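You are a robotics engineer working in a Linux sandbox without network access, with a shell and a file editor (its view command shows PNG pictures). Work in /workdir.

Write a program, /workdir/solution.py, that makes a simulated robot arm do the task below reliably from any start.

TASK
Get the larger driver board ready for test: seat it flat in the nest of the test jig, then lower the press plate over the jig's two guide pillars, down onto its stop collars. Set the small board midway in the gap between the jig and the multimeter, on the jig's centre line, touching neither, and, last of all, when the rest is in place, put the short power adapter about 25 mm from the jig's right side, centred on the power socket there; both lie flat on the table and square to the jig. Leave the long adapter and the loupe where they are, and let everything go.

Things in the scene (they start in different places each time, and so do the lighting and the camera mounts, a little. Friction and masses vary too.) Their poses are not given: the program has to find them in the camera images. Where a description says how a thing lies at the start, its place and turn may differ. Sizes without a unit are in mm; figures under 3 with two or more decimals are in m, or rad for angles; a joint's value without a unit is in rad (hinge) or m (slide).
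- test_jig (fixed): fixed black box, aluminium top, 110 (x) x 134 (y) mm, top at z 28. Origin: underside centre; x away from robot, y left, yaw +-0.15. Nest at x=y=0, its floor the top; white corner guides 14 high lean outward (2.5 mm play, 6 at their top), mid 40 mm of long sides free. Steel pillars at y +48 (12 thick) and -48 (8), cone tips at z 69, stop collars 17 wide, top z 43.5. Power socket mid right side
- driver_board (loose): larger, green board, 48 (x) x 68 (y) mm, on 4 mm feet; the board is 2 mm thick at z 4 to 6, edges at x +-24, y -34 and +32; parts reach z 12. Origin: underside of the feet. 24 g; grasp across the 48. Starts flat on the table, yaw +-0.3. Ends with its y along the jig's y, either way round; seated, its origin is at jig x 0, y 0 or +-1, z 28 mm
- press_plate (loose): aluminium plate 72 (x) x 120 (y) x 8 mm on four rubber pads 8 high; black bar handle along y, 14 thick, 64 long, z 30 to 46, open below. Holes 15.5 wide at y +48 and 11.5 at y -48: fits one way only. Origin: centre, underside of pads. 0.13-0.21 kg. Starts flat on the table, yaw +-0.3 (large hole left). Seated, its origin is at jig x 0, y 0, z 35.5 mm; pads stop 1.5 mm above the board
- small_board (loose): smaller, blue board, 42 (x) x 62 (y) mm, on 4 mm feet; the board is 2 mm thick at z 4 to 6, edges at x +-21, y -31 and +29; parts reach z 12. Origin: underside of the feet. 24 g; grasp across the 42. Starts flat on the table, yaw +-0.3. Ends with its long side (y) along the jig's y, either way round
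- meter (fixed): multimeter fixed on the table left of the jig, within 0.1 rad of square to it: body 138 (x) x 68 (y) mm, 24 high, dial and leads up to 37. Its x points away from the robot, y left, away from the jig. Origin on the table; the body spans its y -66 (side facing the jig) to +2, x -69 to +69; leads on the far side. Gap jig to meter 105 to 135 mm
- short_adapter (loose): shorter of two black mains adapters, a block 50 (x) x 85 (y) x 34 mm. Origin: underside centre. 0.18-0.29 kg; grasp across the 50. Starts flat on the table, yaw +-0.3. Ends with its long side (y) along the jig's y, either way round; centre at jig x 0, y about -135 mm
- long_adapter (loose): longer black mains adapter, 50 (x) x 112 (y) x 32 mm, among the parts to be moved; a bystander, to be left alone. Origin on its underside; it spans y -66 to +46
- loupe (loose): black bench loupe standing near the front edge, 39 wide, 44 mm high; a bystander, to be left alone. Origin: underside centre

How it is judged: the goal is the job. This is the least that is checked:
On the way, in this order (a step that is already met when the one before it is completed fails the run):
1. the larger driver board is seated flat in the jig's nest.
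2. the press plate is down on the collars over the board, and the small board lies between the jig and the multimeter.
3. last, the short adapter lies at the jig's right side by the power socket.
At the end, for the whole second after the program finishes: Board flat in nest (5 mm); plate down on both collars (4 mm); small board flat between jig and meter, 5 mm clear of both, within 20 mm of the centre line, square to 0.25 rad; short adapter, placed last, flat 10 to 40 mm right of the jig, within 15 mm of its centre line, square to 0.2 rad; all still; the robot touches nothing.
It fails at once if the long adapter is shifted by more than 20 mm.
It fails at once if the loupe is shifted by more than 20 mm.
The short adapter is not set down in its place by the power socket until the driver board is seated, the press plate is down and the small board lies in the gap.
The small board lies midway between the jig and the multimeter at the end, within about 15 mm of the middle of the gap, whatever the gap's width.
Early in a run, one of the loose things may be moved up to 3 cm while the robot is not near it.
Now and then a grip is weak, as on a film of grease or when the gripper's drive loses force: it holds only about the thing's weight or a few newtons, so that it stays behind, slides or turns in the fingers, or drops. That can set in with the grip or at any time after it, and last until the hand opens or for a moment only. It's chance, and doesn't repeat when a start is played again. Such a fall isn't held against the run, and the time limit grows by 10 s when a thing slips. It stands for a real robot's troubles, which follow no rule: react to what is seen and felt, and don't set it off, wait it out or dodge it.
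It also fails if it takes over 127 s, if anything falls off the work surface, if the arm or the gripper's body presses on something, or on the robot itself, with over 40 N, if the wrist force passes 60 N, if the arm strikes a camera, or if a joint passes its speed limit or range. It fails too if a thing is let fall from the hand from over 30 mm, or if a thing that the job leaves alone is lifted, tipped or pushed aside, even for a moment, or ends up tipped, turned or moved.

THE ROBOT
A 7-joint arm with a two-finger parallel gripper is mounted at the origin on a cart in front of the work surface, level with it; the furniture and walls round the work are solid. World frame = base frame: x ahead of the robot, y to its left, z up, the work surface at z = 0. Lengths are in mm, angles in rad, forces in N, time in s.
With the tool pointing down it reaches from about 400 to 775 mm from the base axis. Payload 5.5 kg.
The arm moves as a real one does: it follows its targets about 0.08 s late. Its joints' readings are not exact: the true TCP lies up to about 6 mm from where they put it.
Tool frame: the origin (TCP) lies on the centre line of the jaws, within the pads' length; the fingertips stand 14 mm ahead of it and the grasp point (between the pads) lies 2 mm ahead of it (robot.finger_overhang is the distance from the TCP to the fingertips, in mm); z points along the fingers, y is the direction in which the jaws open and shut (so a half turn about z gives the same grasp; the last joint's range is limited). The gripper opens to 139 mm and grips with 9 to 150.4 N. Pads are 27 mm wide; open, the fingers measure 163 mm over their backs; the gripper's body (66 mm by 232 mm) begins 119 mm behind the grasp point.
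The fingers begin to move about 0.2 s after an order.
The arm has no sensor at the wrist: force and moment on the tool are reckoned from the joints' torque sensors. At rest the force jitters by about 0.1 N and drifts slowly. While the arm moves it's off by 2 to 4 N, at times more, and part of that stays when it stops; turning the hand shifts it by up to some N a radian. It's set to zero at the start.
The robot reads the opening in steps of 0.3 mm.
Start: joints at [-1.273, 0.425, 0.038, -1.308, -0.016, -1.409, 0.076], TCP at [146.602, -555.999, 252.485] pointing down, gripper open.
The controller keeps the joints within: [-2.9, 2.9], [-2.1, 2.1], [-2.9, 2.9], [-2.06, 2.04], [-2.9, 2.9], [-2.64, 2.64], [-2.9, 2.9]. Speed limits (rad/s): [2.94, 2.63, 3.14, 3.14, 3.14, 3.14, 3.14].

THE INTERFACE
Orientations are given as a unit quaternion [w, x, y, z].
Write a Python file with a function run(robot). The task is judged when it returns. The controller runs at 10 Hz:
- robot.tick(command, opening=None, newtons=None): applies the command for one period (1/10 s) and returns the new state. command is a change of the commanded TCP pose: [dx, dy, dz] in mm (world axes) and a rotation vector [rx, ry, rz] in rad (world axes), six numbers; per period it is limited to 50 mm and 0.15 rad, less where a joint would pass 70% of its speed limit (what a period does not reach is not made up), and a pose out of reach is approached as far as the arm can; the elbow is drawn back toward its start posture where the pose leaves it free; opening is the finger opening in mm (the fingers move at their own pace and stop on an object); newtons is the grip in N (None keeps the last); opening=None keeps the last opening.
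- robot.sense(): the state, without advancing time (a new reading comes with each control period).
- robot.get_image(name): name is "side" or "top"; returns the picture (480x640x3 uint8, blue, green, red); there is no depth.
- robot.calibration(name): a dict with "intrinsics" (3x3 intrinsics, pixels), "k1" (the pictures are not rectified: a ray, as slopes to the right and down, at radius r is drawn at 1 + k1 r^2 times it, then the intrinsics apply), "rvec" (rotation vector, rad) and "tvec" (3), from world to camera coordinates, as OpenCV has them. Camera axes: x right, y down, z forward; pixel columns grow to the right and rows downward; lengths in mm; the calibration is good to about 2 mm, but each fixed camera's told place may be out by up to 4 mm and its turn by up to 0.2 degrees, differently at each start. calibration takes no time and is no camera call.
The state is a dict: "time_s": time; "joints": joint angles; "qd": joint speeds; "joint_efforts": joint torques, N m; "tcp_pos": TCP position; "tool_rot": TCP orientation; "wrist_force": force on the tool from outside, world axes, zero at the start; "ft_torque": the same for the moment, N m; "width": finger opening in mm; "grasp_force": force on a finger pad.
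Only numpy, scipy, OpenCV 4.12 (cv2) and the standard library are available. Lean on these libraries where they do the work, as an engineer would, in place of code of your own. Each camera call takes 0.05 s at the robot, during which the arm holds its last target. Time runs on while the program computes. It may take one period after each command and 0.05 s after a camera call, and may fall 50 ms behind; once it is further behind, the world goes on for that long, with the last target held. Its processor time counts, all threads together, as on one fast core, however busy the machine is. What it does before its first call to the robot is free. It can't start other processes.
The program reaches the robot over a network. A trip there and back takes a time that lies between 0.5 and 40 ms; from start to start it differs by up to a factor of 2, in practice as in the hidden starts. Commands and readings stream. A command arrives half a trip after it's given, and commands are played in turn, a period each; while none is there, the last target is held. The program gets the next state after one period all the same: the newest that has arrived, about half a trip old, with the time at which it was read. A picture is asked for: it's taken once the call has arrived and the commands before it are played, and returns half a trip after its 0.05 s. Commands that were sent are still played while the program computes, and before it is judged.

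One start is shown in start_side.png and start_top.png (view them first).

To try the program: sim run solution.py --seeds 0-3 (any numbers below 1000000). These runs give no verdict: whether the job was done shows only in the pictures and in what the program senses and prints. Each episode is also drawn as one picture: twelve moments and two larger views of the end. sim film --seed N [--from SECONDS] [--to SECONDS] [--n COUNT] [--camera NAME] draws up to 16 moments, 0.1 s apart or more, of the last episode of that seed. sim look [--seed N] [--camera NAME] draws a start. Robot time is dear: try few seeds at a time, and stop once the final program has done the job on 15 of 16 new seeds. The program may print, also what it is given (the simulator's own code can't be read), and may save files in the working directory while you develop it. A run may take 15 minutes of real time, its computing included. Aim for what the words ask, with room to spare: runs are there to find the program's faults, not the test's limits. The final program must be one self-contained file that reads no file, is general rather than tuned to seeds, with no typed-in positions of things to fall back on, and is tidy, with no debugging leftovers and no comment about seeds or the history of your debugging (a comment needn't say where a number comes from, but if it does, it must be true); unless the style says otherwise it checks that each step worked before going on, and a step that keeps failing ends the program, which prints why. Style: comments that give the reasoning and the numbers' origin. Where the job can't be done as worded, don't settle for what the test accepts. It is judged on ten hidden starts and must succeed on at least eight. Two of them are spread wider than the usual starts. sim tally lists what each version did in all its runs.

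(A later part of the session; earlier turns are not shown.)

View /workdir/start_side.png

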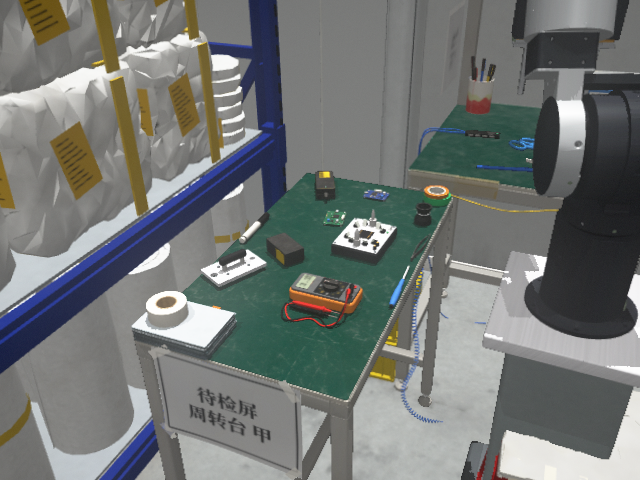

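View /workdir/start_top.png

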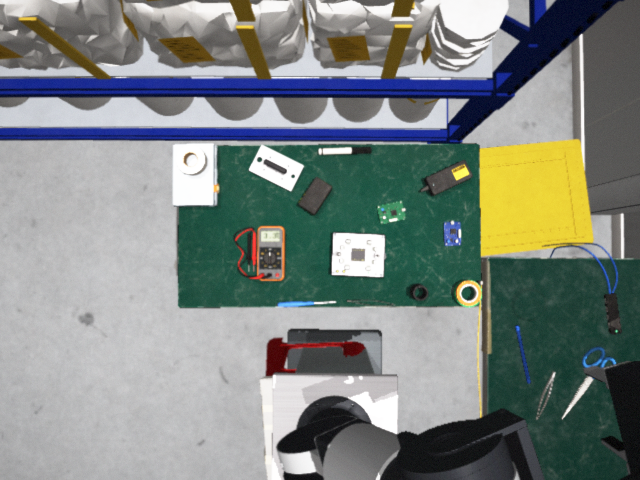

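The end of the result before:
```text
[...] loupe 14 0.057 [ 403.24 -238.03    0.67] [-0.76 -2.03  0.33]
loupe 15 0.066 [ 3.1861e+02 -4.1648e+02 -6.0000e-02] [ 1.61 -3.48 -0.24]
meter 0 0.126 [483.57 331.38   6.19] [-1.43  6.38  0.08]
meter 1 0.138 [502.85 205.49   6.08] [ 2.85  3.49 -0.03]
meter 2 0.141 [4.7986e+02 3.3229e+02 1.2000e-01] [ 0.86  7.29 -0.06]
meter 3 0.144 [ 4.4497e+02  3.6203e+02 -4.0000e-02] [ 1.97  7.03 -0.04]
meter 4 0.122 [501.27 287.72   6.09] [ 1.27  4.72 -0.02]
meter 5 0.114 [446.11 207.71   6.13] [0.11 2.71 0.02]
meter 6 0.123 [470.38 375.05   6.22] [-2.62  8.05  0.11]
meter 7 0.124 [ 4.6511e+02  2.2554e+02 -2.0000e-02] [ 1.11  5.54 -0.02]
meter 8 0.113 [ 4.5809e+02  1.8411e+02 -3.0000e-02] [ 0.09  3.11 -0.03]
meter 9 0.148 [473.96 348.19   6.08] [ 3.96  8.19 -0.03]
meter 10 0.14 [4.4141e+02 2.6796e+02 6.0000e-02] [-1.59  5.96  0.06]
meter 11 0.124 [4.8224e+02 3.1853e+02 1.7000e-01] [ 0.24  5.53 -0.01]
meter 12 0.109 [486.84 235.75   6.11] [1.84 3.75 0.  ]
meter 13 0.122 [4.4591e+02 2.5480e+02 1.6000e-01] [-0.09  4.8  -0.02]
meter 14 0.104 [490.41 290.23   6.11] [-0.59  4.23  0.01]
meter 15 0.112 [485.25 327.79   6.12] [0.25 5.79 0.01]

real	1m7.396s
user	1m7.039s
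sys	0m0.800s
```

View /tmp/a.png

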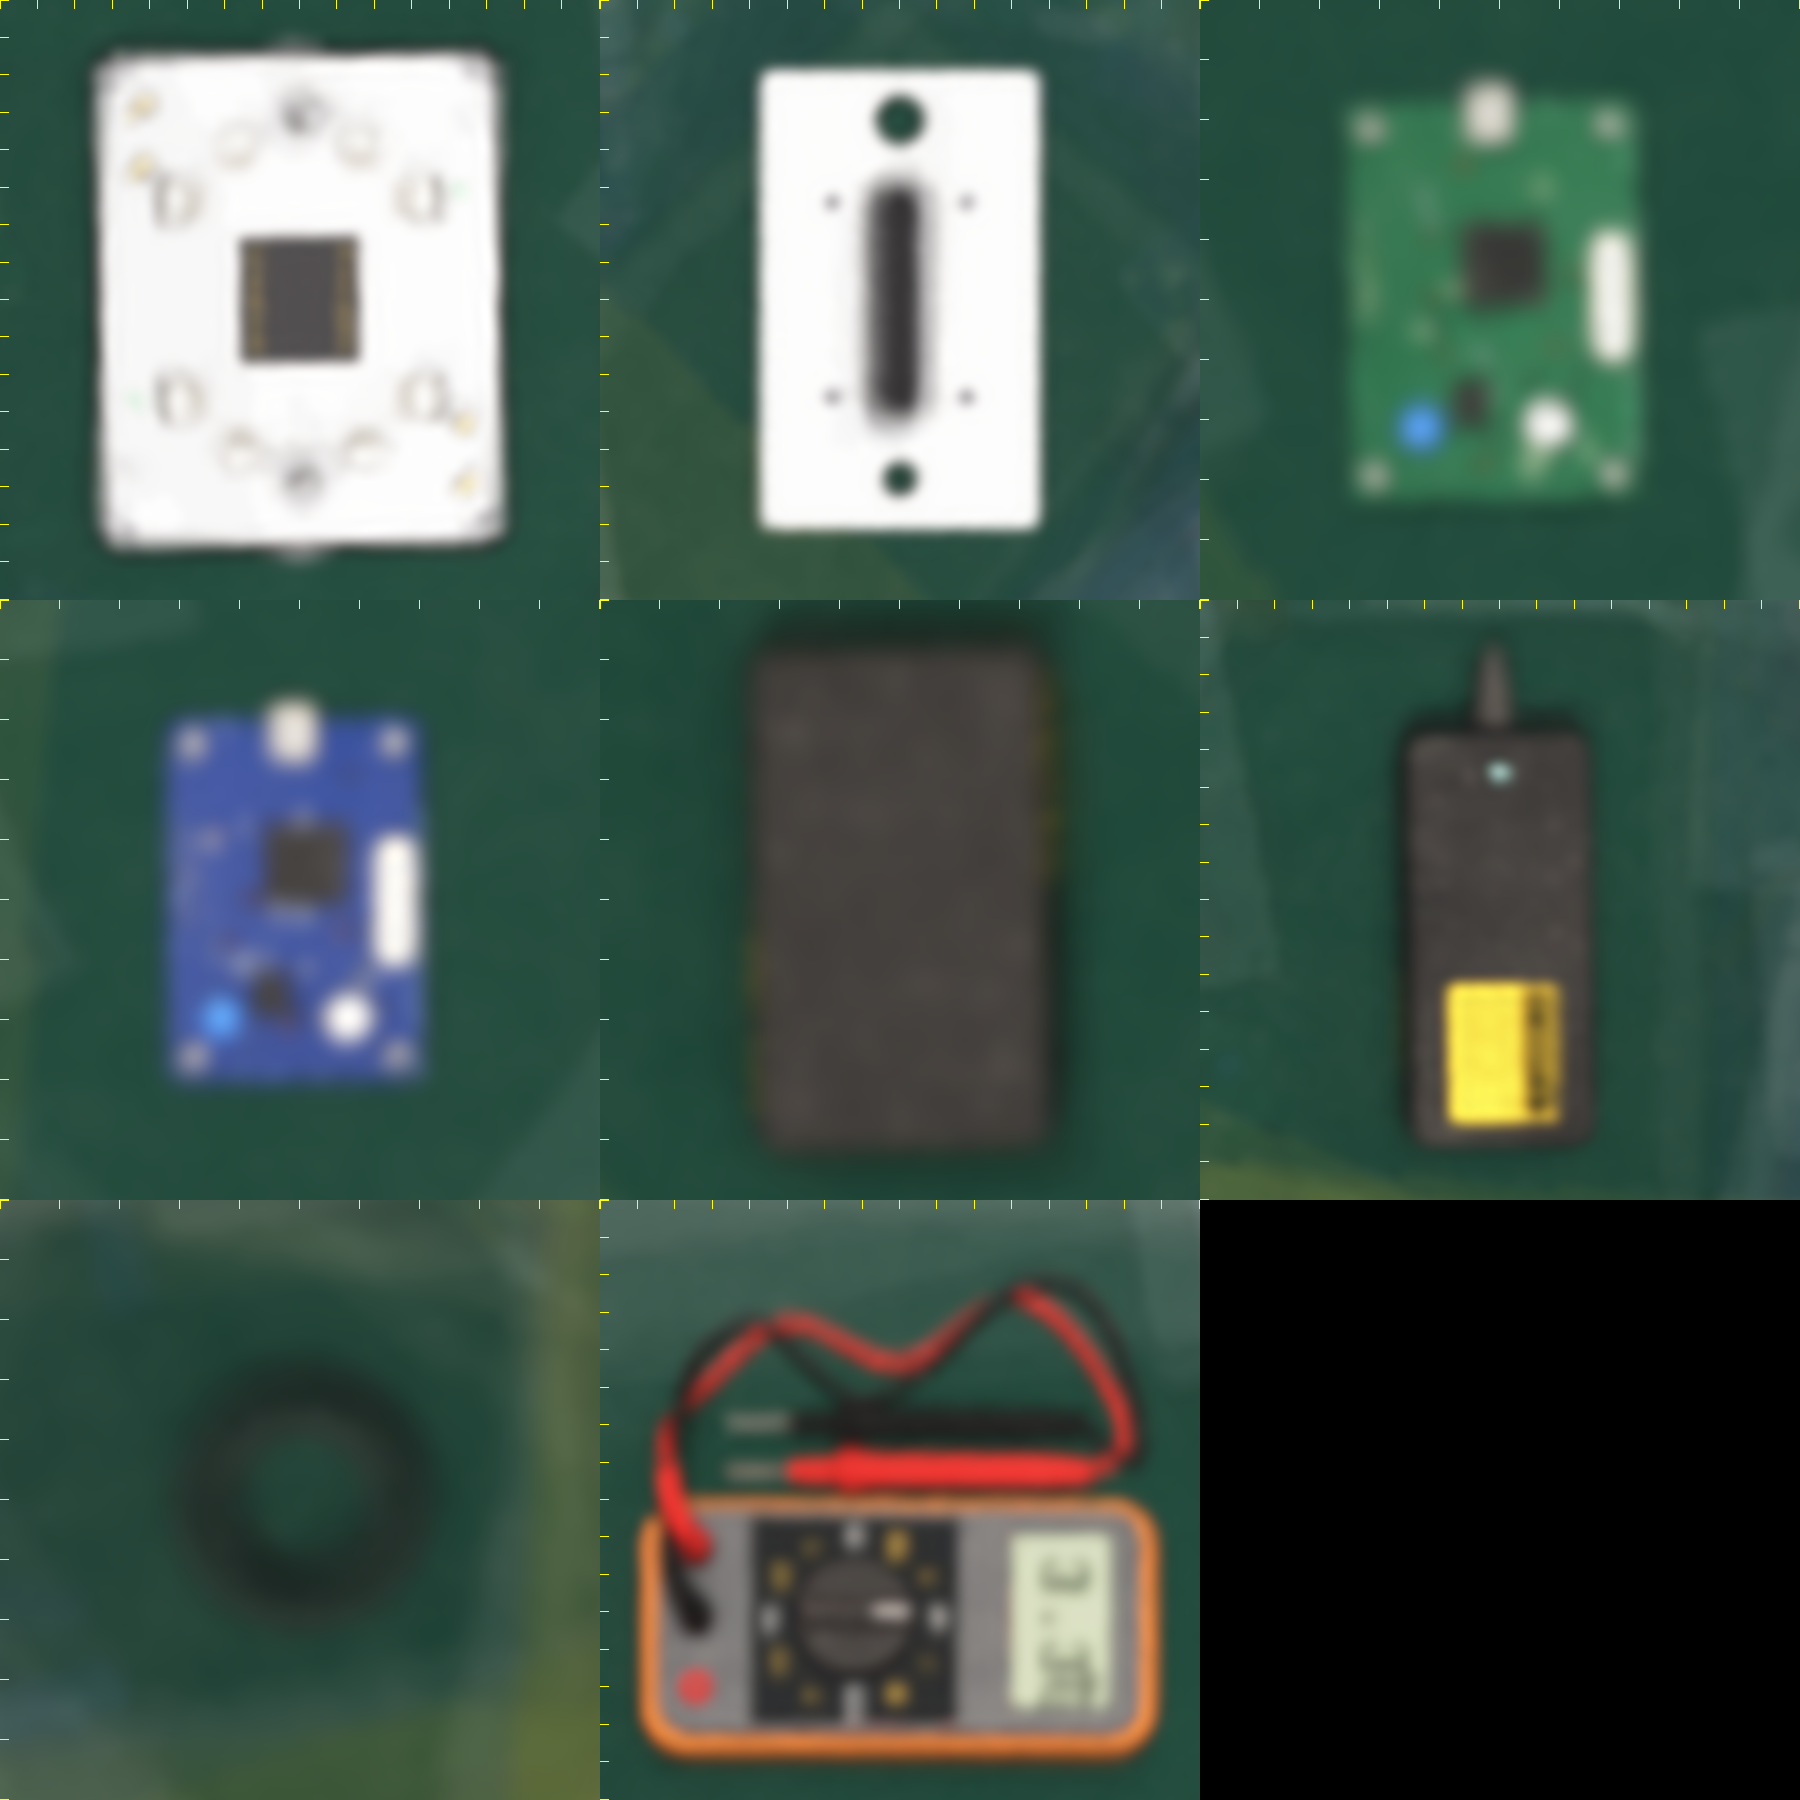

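```bash
cd /workdir; cat > dev/rack.py <<'E'
import sys; sys.path.insert(0,'dev')
from vis import *
import pickle
d=pickle.load(open('data/s0.pkl','rb'))
out=[]
for n in('top','side'):
    cam=Camera(d['cal'][n]); img=cv2.resize(d[n][0],None,fx=1.5,fy=1.5)
    for (x,z,c) in [(850,100,(0,0,255)),(900,100,(0,255,255)),(850,0,(255,0,255)),(850,300,(0,255,0)),(900,300,(255,255,0))]:
        P=np.array([[x,y,z] for y in np.arange(-500,600,25.)])
        for u in cam.project(P): cv2.circle(img,tuple((u*1.5).astype(int)),2,c,-1)
    out.append(img)
cv2.imwrite('/tmp/a.png',np.hstack(out))
E
python3 dev/rack.py
```

View /tmp/a.png

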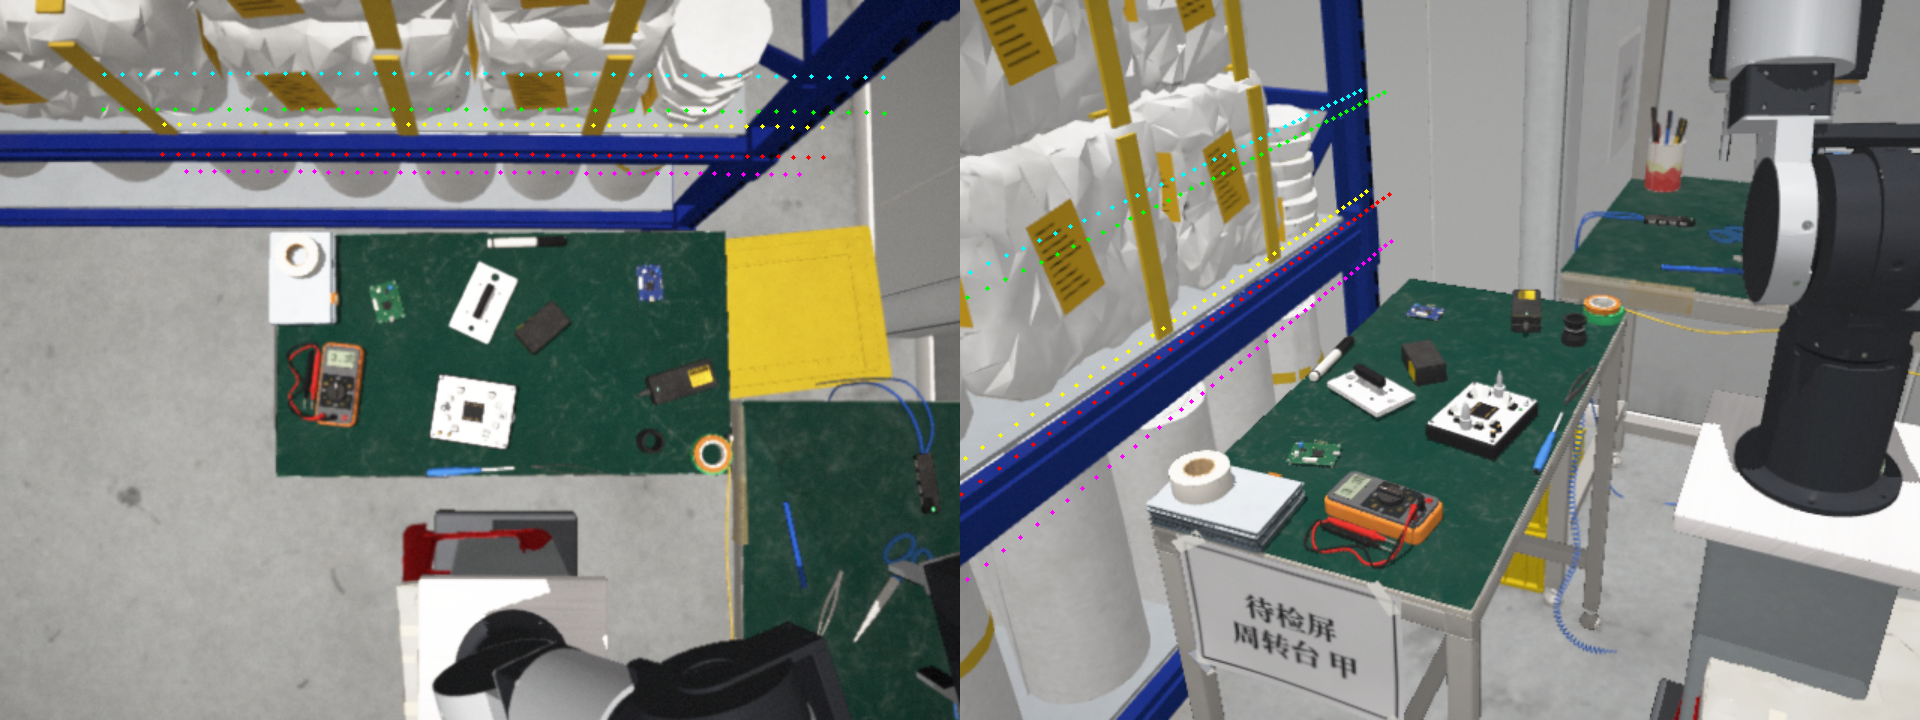

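```bash
cd /workdir; cat > dev/exp1.py <<'E'
import numpy as np, math, pickle
from scipy.spatial.transform import Rotation as Ro
np.set_printoptions(precision=2,suppress=True,linewidth=200)
def down(psi): return Ro.from_euler('z',psi)*Ro.from_euler('x',math.pi)
def run(robot):
    s=robot.sense(); S={'p':np.array(s['tcp_pos']),'R':Ro.from_quat(s['tool_rot'],scalar_first=True),'s':s}
    imgs=[]
    def step(p,R,o=None,n=None,pr=True):
        s=robot.tick([*(p-S['p']),*(R*S['R'].inv()).as_rotvec()],o,n); S.update(p=np.array(p,float),R=R,s=s)
        e=(Ro.from_quat(s['tool_rot'],scalar_first=True)*R.inv()).as_rotvec()*1000
        if pr: print('%.2f'%s['time_s'],S['p'],'err',s['tcp_pos']-p,e.round(0),'F',s['wrist_force'],'w %.1f g %.1f'%(s['width'],s['grasp_force']))
        return s
    def move(p,psi,v=400,o=None,pr=False):
        p=np.array(p,float);p0,R0=S['p'],S['R'];rv=(down(psi)*R0.inv()).as_rotvec()
        n=int(max(3,np.linalg.norm(p-p0)/v*15,np.linalg.norm(rv)/1.3*15))+1
        for i in range(1,n+1):
            t=i/n;t=t*t*(3-2*t); step(p0+t*(p-p0),Ro.from_rotvec(rv*t)*R0,o,pr=pr or i==n)
    def wait(n,o=None,N=None):
        for i in range(n): step(S['p'],S['R'],o,N)
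    def snap(): imgs.append((robot.get_image('top'),robot.get_image('side')))
    jig=np.array([434.6,70.3]);yaw=2.98-math.pi
    ex=np.array([math.cos(yaw),math.sin(yaw)]);ey=np.array([-ex[1],ex[0]])
    move([330,-400,200],-1.3);wait(3);snap();print(S['s']['joints'])
    move([520,-130,110],yaw-math.pi/2);print('close');wait(8,60,9)
    move([520,-130,26],yaw-math.pi/2);wait(4);F0=S['s']['wrist_force']
    print('touch')
    for i in range(40):
        s=step(S['p']-[0,0,.8],S['R'])
        if s['wrist_force'][2]-F0[2]>8: break
    wait(4);snap()
    for i in range(6): step(S['p']+[0,0,.5],S['R'])
    move([520,-130,110],yaw-math.pi/2)
    P=jig+48*ey+2*ex
    move([*P,110],yaw-math.pi/2,o=36);move([*P,63],yaw-math.pi/2);wait(3);print('pillar');snap();print(S['s']['joints'])
    wait(10,0,9);wait(5,36)
    move([*P,100],yaw-math.pi/2);P=jig-48*ey+2*ex;move([*P,100],yaw-math.pi/2);move([*P,63],yaw-math.pi/2);wait(3)
    wait(10,0,9);wait(5,36)
    move([*P,110],yaw-math.pi/2,o=130)
    move([*jig,110],yaw);move([*jig,63],yaw);wait(3);wait(10,90,9);snap();wait(5,130)
    move([*jig,110],yaw)
    pickle.dump(imgs,open('data/exp1.pkl','wb'))
E
sim run dev/exp1.py --seeds 0
```

```text
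seed 0: ran (19.72 s)
  peaks (forces smoothed over 0.04 s; joint_speed as a share of its limit): {'wrist_N': 33.08, 'joint_speed': 0.4}
  printed:
    1.00 [ 330. -400.  200.] err [-1.56 -0.95  2.29] [-0. -2.  5.] F [ 1.4   2.01 -1.48] w 138.6 g 0.0
    1.10 [ 330. -400.  200.] err [2.14 1.59 1.52] [-1. -2.  5.] F [ 0.68  0.47 -0.15] w 138.6 g 0.0
    1.20 [ 330. -400.  200.] err [-0.06  0.52  0.77] [-1.  0.  1.] F [ 0.22  0.82 -0.53] w 138.6 g 0.0
    1.30 [ 330. -400.  200.] err [-1.66 -0.72  0.36] [-1.  1. -3.] F [ 0.42 -0.04  0.58] w 138.6 g 0.0
    [-0.85  0.33  0.05 -1.59 -0.02 -1.22  0.51]
    2.71 [ 520. -130.  110.] err [-2.54 -0.4   0.04] [ 2.  2. 11.] F [ 1.45  0.75 -2.1 ] w 138.6 g 0.0
    close
    2.81 [ 520. -130.  110.] err [-0.4   1.82 -0.86] [0. 3. 5.] F [ 0.35 -0.12 -1.57] w 138.6 g 0.0
    2.91 [ 520. -130.  110.] err [-0.61 -0.4  -0.24] [-1.  2. -0.] F [ 0.78 -0.83 -1.07] w 138.6 g 0.0
    3.01 [ 520. -130.  110.] err [-0.63 -1.51  0.21] [-1.  1. -3.] F [ 1.05  0.26 -1.16] w 120.6 g 0.0
    3.11 [ 520. -130.  110.] err [-0.27 -1.46  0.64] [-1. -0. -3.] F [ 1.88  0.5  -1.63] w 92.7 g 0.0
    3.21 [ 520. -130.  110.] err [ 0.14 -1.01  1.05] [-1. -1. -2.] F [ 1.59 -0.31 -1.76] w 66.6 g 0.0
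    3.31 [ 520. -130.  110.] err [ 0.46 -0.64  1.34] [-1. -2. -1.] F [ 1.41 -0.38 -1.23] w 60.9 g 0.0
    3.41 [ 520. -130.  110.] err [ 0.5  -0.39  1.12] [-1. -2. -0.] F [ 0.93 -0.52 -1.05] w 60.0 g 0.0
    3.51 [ 520. -130.  110.] err [ 0.42 -0.25  0.7 ] [-1. -1. -0.] F [ 0.69 -0.11 -0.7 ] w 60.0 g 0.0
    3.91 [ 520. -130.   26.] err [-1.28  0.31  8.92] [ 0.  4. -0.] F [ 0.64  0.37 -3.5 ] w 60.0 g 0.0
    4.01 [ 520. -130.   26.] err [-3.51  0.72 -3.96] [ 2. 11. -0.] F [-0.34  0.89 -2.98] w 60.0 g 0.0
    4.11 [ 520. -130.   26.] err [-2.28  0.27 -2.34] [ 0.  6. -0.] F [ 0.03  0.78 -0.76] w 60.0 g 0.0
    4.21 [ 520. -130.   26.] err [ 0.21 -0.26  1.32] [-1. -1. -0.] F [ 0.78  1.08 -0.98] w 60.0 g 0.0
    4.31 [ 520. -130.   26.] err [ 0.89 -0.29  2.27] [-1. -3.  0.] F [ 0.99  0.37 -2.16] w 60.0 g 0.0
    touch
    4.41 [ 520.  -130.    25.2] err [ 0.93 -0.27  2.96] [-1. -3. -0.] F [ 0.77  0.4  -1.78] w 60.0 g 0.0
    4.51 [ 520.  -130.    24.4] err [ 0.65 -0.22  2.38] [-1. -2. -0.] F [ 1.3  -0.26 -0.44] w 60.0 g 0.0
    4.61 [ 520.  -130.    23.6] err [ 0.13 -0.11  1.46] [-1. -1. -0.] F [ 0.81 -0.04 -0.06] w 60.0 g 0.0
    4.71 [ 520.  -130.    22.8] err [-0.13 -0.08  0.99] [-1.  0. -0.] F [ 0.9  -0.05  0.53] w 60.0 g 0.0
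    4.81 [ 520. -130.   22.] err [-0.16 -0.07  0.92] [-1.  0. -0.] F [ 0.58 -0.23  0.24] w 60.0 g 0.0
    4.91 [ 520.  -130.    21.2] err [-0.03 -0.1   1.  ] [-1.  0. -0.] F [ 0.72 -0.24  0.11] w 60.0 g 0.0
    5.01 [ 520.  -130.    20.4] err [-0.02 -0.1   1.01] [-1.  0. -0.] F [ 0.3  -0.19 -0.22] w 60.0 g 0.0
    5.11 [ 520.  -130.    19.6] err [-0.01 -0.1   0.99] [-1.  0. -0.] F [ 0.26 -0.39  0.31] w 60.0 g 0.0
    5.21 [ 520.  -130.    18.8] err [-0.01 -0.1   0.96] [-1.  0. -0.] F [-0.13 -0.81  0.69] w 60.0 g 0.0
    5.31 [ 520. -130.   18.] err [ 0.03 -0.11  0.98] [-1.  0. -0.] F [ 0.52 -0.66  0.36] w 60.0 g 0.0
    5.41 [ 520.  -130.    17.2] err [ 0.08 -0.12  0.99] [-1.  0. -0.] F [ 0.34 -0.42  0.67] w 60.0 g 0.0
    5.51 [ 520.  -130.    16.4] err [ 0.13 -0.13  1.02] [-1. -0. -0.] F [ 0.43 -0.76  0.45] w 60.0 g 0.0
    5.61 [ 520.  -130.    15.6] err [ 0.18 -0.16  1.59] [-1. -0.  0.] F [-5.73  3.67 28.57] w 60.0 g 14.0
    5.71 [ 520.  -130.    15.6] err [ 0.19 -0.16  1.57] [-1. -0.  0.] F [-6.46  3.85 31.48] w 60.0 g 15.5
    5.81 [ 520.  -130.    15.6] err [ 0.18 -0.15  1.57] [-1. -0.  0.] F [-6.1   3.72 29.21] w 60.0 g 14.4
    5.91 [ 520.  -130.    15.6] err [ 0.19 -0.14  1.57] [-1. -0.  0.] F [-6.81  3.9  30.3 ] w 60.0 g 14.9
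    6.01 [ 520.  -130.    15.6] err [ 0.19 -0.15  1.56] [-1. -0.  0.] F [-7.33  4.07 30.87] w 60.0 g 15.2
    6.21 [ 520.  -130.    16.1] err [ 0.2  -0.15  1.07] [-1. -1.  0.] F [-7.45  3.67 27.19] w 60.0 g 13.5
    6.31 [ 520.  -130.    16.6] err [ 0.18 -0.13  0.62] [-1. -1.  0.] F [-4.27  1.71 12.84] w 60.0 g 6.3
    6.41 [ 520.  -130.    17.1] err [ 0.17 -0.12  0.16] [-1. -1. -0.] F [-2.25  0.32  3.69] w 60.0 g 1.7
    6.51 [ 520.  -130.    17.6] err [ 0.56 -0.22 -0.1 ] [-1. -1. -0.] F [ 0.48 -0.77  0.3 ] w 60.0 g 0.0
    6.61 [ 520.  -130.    18.1] err [ 0.3  -0.17 -0.28] [-1. -1. -0.] F [ 0.49 -0.56 -0.1 ] w 60.0 g 0.0
    6.71 [ 520.  -130.    18.6] err [-0.06 -0.11 -0.52] [-1.  0. -0.] F [ 0.7  -0.03 -0.32] w 60.0 g 0.0
    7.11 [ 520. -130.  110.] err [ 1.85 -0.01 -8.4 ] [-0. -5.  0.] F [0.83 0.39 2.81] w 60.0 g 0.0
    8.11 [444.3  117.35 110.  ] err [-0.97 -2.79 -0.93] [-1.  5.  6.] F [ 0.97  2.17 -0.72] w 36.0 g 0.0
    8.51 [444.3  117.35  63.  ] err [-1.05 -2.21  4.7 ] [-3.  4. -3.] F [ 1.74  0.64 -1.79] w 36.0 g 0.0
    8.61 [444.3  117.35  63.  ] err [-1.92 -2.27 -2.08] [-4.  7. -3.] F [ 0.69 -0.51 -1.89] w 36.0 g 0.0
    8.71 [444.3  117.35  63.  ] err [-1.58 -1.65 -1.34] [-3.  5. -2.] F [ 0.45 -0.54 -0.55] w 36.0 g 0.0
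    8.81 [444.3  117.35  63.  ] err [-0.45 -0.75  0.34] [-1.  1. -1.] F [ 0.83 -0.41 -1.03] w 36.0 g 0.0
    pillar
    [ 0.37  0.4  -0.04 -1.91  0.02 -0.83  2.05]
    9.02 [444.3  117.35  63.  ] err [ 0.06 -0.    0.97] [-0. -1.  0.] F [ 0.06 -0.68 -1.24] w 36.0 g 0.0
    9.12 [444.3  117.35  63.  ] err [0.39 0.01 1.29] [ 0. -2. -0.] F [-0.1  -1.08 -1.17] w 36.0 g 0.0
    9.22 [444.3  117.35  63.  ] err [0.42 0.03 1.17] [ 0. -2. -0.] F [-0.13 -1.03 -0.92] w 18.0 g 0.0
    9.32 [444.3  117.35  63.  ] err [0.03 0.11 0.88] [-0. -1. -0.] F [-5.79 -0.35 16.27] w 11.4 g 8.4
    9.42 [444.3  117.35  63.  ] err [0.02 0.12 0.91] [-0. -1. -0.] F [-6.09 -0.51 14.71] w 11.4 g 9.0
    9.52 [444.3  117.35  63.  ] err [0.02 0.12 0.91] [-0. -1. -0.] F [-6.37 -0.67 14.69] w 11.4 g 9.0
    9.62 [444.3  117.35  63.  ] err [0.02 0.12 0.91] [-0. -1. -0.] F [-6.04 -0.59 14.39] w 11.4 g 9.0
    9.72 [444.3  117.35  63.  ] err [0.01 0.12 0.91] [-0. -1. -0.] F [-6.1  -0.62 14.47] w 11.4 g 9.0
    9.82 [444.3  117.35  63.  ] err [0.01 0.12 0.91] [-0. -1. -0.] F [-6.06 -0.59 14.49] w 11.4 g 9.0
    9.92 [444.3  117.35  63.  ] err [0.01 0.11 0.91] [-0. -1. -0.] F [-6.1  -0.61 14.58] w 11.4 g 9.0
    10.02 [444.3  117.35  63.  ] err [0.01 0.12 0.91] [-0. -1. -0.] F [-6.22 -0.69 14.58] w 11.4 g 9.0
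    10.12 [444.3  117.35  63.  ] err [0.01 0.12 0.91] [-0. -1. -0.] F [-6.03 -0.67 14.62] w 11.4 g 9.0
    10.22 [444.3  117.35  63.  ] err [0.13 0.03 0.76] [-0. -1.  0.] F [ 0.62 -1.12 -0.33] w 28.5 g 0.0
    10.32 [444.3  117.35  63.  ] err [ 0.08 -0.02  0.53] [-0. -0.  0.] F [ 0.79 -1.29 -0.14] w 35.1 g 0.0
    10.42 [444.3  117.35  63.  ] err [ 0.07 -0.04  0.41] [-0. -0. -0.] F [ 0.73 -1.12  0.05] w 36.0 g 0.0
    10.82 [444.3  117.35 100.  ] err [ 1.02  0.71 -3.02] [ 1. -3.  0.] F [ 0.79 -0.39  1.  ] w 36.0 g 0.0
    11.22 [428.85  22.6  100.  ] err [1.08 9.39 0.76] [-3.  2. -2.] F [-0.79 -3.63 -1.69] w 36.0 g 0.0
    11.62 [428.85  22.6   63.  ] err [-1.11  0.37  3.69] [-1.  3.  1.] F [ 0.35  0.18 -0.43] w 36.0 g 0.0
    11.72 [428.85  22.6   63.  ] err [-1.84  0.33 -1.59] [-2.  6.  2.] F [ 1.47 -0.26 -0.78] w 36.0 g 0.0
    11.82 [428.85  22.6   63.  ] err [-1.12  0.52 -0.95] [-1.  4.  2.] F [ 1.47 -0.23 -0.45] w 36.0 g 0.0
    11.92 [428.85  22.6   63.  ] err [-0.37  0.77  0.21] [-0.  1.  2.] F [ 2.18 -0.26 -0.69] w 36.0 g 0.0
    12.02 [428.85  22.6   63.  ] err [-0.16  0.76  0.58] [-0. -0.  2.] F [ 2.   -0.57 -1.39] w 36.0 g 0.0
    12.12 [428.85  22.6   63.  ] err [-0.2   0.46  0.62] [-0. -0.  1.] F [ 2.14 -0.22 -1.26] w 36.0 g 0.0
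    12.22 [428.85  22.6   63.  ] err [-0.24  0.23  0.65] [-0. -0.  1.] F [ 1.87 -0.09 -1.52] w 18.0 g 0.0
    12.32 [428.85  22.6   63.  ] err [ 1.49 -0.01  0.93] [-0. -4.  0.] F [ 3.13 -0.29 -8.86] w 7.2 g 7.4
    12.42 [428.85  22.6   63.  ] err [ 1.49 -0.01  0.94] [-0. -4.  0.] F [ 3.24 -0.99 -9.27] w 7.2 g 8.9
    12.52 [428.85  22.6   63.  ] err [ 1.45 -0.03  0.88] [-0. -4. -0.] F [ 5.59  0.3  -4.65] w 7.2 g 9.0
    12.62 [428.85  22.6   63.  ] err [ 1.46 -0.04  0.87] [-0. -3. -0.] F [ 5.35  0.99 -2.88] w 7.2 g 9.0
    12.72 [428.85  22.6   63.  ] err [ 1.47 -0.05  0.87] [ 0. -3. -1.] F [ 5.22  1.54 -3.13] w 7.2 g 9.0
    12.82 [428.85  22.6   63.  ] err [ 1.46 -0.05  0.87] [ 0. -3. -1.] F [ 5.29  1.99 -3.12] w 7.2 g 9.0
    12.92 [428.85  22.6   63.  ] err [ 1.47 -0.06  0.87] [ 0. -3. -1.] F [ 5.16  2.29 -2.75] w 7.2 g 9.0
    13.02 [428.85  22.6   63.  ] err [ 1.47 -0.06  0.87] [ 0. -3. -1.] F [ 5.34  2.24 -2.75] w 7.2 g 9.0
    13.12 [428.85  22.6   63.  ] err [ 1.46 -0.06  0.87] [ 0. -3. -1.] F [ 5.31  2.15 -2.79] w 7.2 g 9.0
    13.22 [428.85  22.6   63.  ] err [ 0.31 -0.34  0.81] [-0. -1. -1.] F [ 0.93  0.53 -0.86] w 25.2 g 0.0
    13.32 [428.85  22.6   63.  ] err [ 0.18 -0.33  0.66] [-0. -0. -1.] F [ 0.74  0.14 -0.89] w 34.8 g 0.0
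    13.42 [428.85  22.6   63.  ] err [ 0.07 -0.23  0.52] [-1. -0. -0.] F [ 0.31  0.44 -0.78] w 35.7 g 0.0
    13.82 [428.85  22.6  110.  ] err [ 0.25  0.34 -4.74] [ 0. -1.  0.] F [ 0.98 -0.33  0.47] w 81.9 g 0.0
    15.72 [434.6  70.3 110. ] err [-1.23 -0.71 -0.9 ] [ -1.   3. -11.] F [-2.84 -1.25 -1.01] w 129.9 g 0.0
    16.12 [434.6  70.3  63. ] err [-1.12 -0.39  4.96] [-1.  3.  1.] F [-5.6  -0.9  -1.32] w 129.9 g 0.0
    16.22 [434.6  70.3  63. ] err [-2.14 -0.54 -1.92] [-2.  6.  0.] F [-4.34 -1.19 -0.98] w 129.9 g 0.0
    16.32 [434.6  70.3  63. ] err [-1.85 -0.47 -1.24] [-2.  4.  0.] F [-5.48 -1.25  0.4 ] w 129.9 g 0.0
    16.42 [434.6  70.3  63. ] err [-0.44 -0.22  0.49] [-1. -0.  0.] F [-5.75 -1.38 -0.72] w 129.9 g 0.0
    16.52 [434.6  70.3  63. ] err [ 0.18 -0.08  1.2 ] [ 0. -2. -0.] F [-5.07 -1.3  -1.3 ] w 129.9 g 0.0
    16.62 [434.6  70.3  63. ] err [0.54 0.01 1.58] [ 0. -3. -0.] F [-4.97 -1.04 -1.2 ] w 129.9 g 0.0
    16.72 [434.6  70.3  63. ] err [0.49 0.03 1.27] [ 0. -3. -0.] F [-5.19 -0.77 -1.56] w 111.9 g 0.0
    16.82 [434.6  70.3  63. ] err [0.59 0.56 0.95] [ 1. -2. -0.] F [-10.74   1.99  16.32] w 105.3 g 8.9
    16.92 [434.6  70.3  63. ] err [0.59 0.55 0.96] [ 1. -2. -0.] F [-9.89  1.6  13.46] w 105.3 g 9.0
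    17.02 [434.6  70.3  63. ] err [0.58 0.56 0.96] [ 1. -3. -0.] F [-9.64  1.49 12.46] w 105.3 g 9.0
    17.12 [434.6  70.3  63. ] err [0.58 0.56 0.96] [ 1. -3. -0.] F [-9.71  1.48 12.79] w 105.3 g 9.0
    17.22 [434.6  70.3  63. ] err [0.57 0.56 0.96] [ 1. -3. -0.] F [-9.76  1.49 12.84] w 105.3 g 9.0
    17.32 [434.6  70.3  63. ] err [0.57 0.56 0.96] [ 1. -3. -0.] F [-9.71  1.46 12.83] w 105.3 g 9.0
    17.42 [434.6  70.3  63. ] err [0.57 0.56 0.96] [ 1. -3. -0.] F [-9.8   1.45 12.76] w 105.3 g 9.0
    17.62 [434.6  70.3  63. ] err [0.56 0.56 0.97] [ 1. -3.  0.] F [-9.87  1.06 11.19] w 105.3 g 9.0
    17.72 [434.6  70.3  63. ] err [0.56 0.56 0.96] [ 1. -3. -0.] F [-10.2    1.84  11.72] w 105.3 g 9.0
    17.82 [434.6  70.3  63. ] err [0.52 0.05 0.74] [ 0. -2.  0.] F [-5.4  -0.85 -1.69] w 122.4 g 0.0
    17.92 [434.6  70.3  63. ] err [ 0.44 -0.05  0.49] [-0. -2. -0.] F [-5.07 -0.61 -1.7 ] w 129.0 g 0.0
    18.02 [434.6  70.3  63. ] err [ 0.47 -0.01  0.38] [-0. -2. -0.] F [-4.67 -0.67 -1.63] w 129.9 g 0.0
    18.42 [434.6  70.3 110. ] err [ 0.79  0.62 -4.59] [ 1. -3.  0.] F [-4.65 -1.94  0.88] w 129.9 g 0.0
seed 0 drawn, picture: /workdir/pics/film_17_0.png
1 run
```

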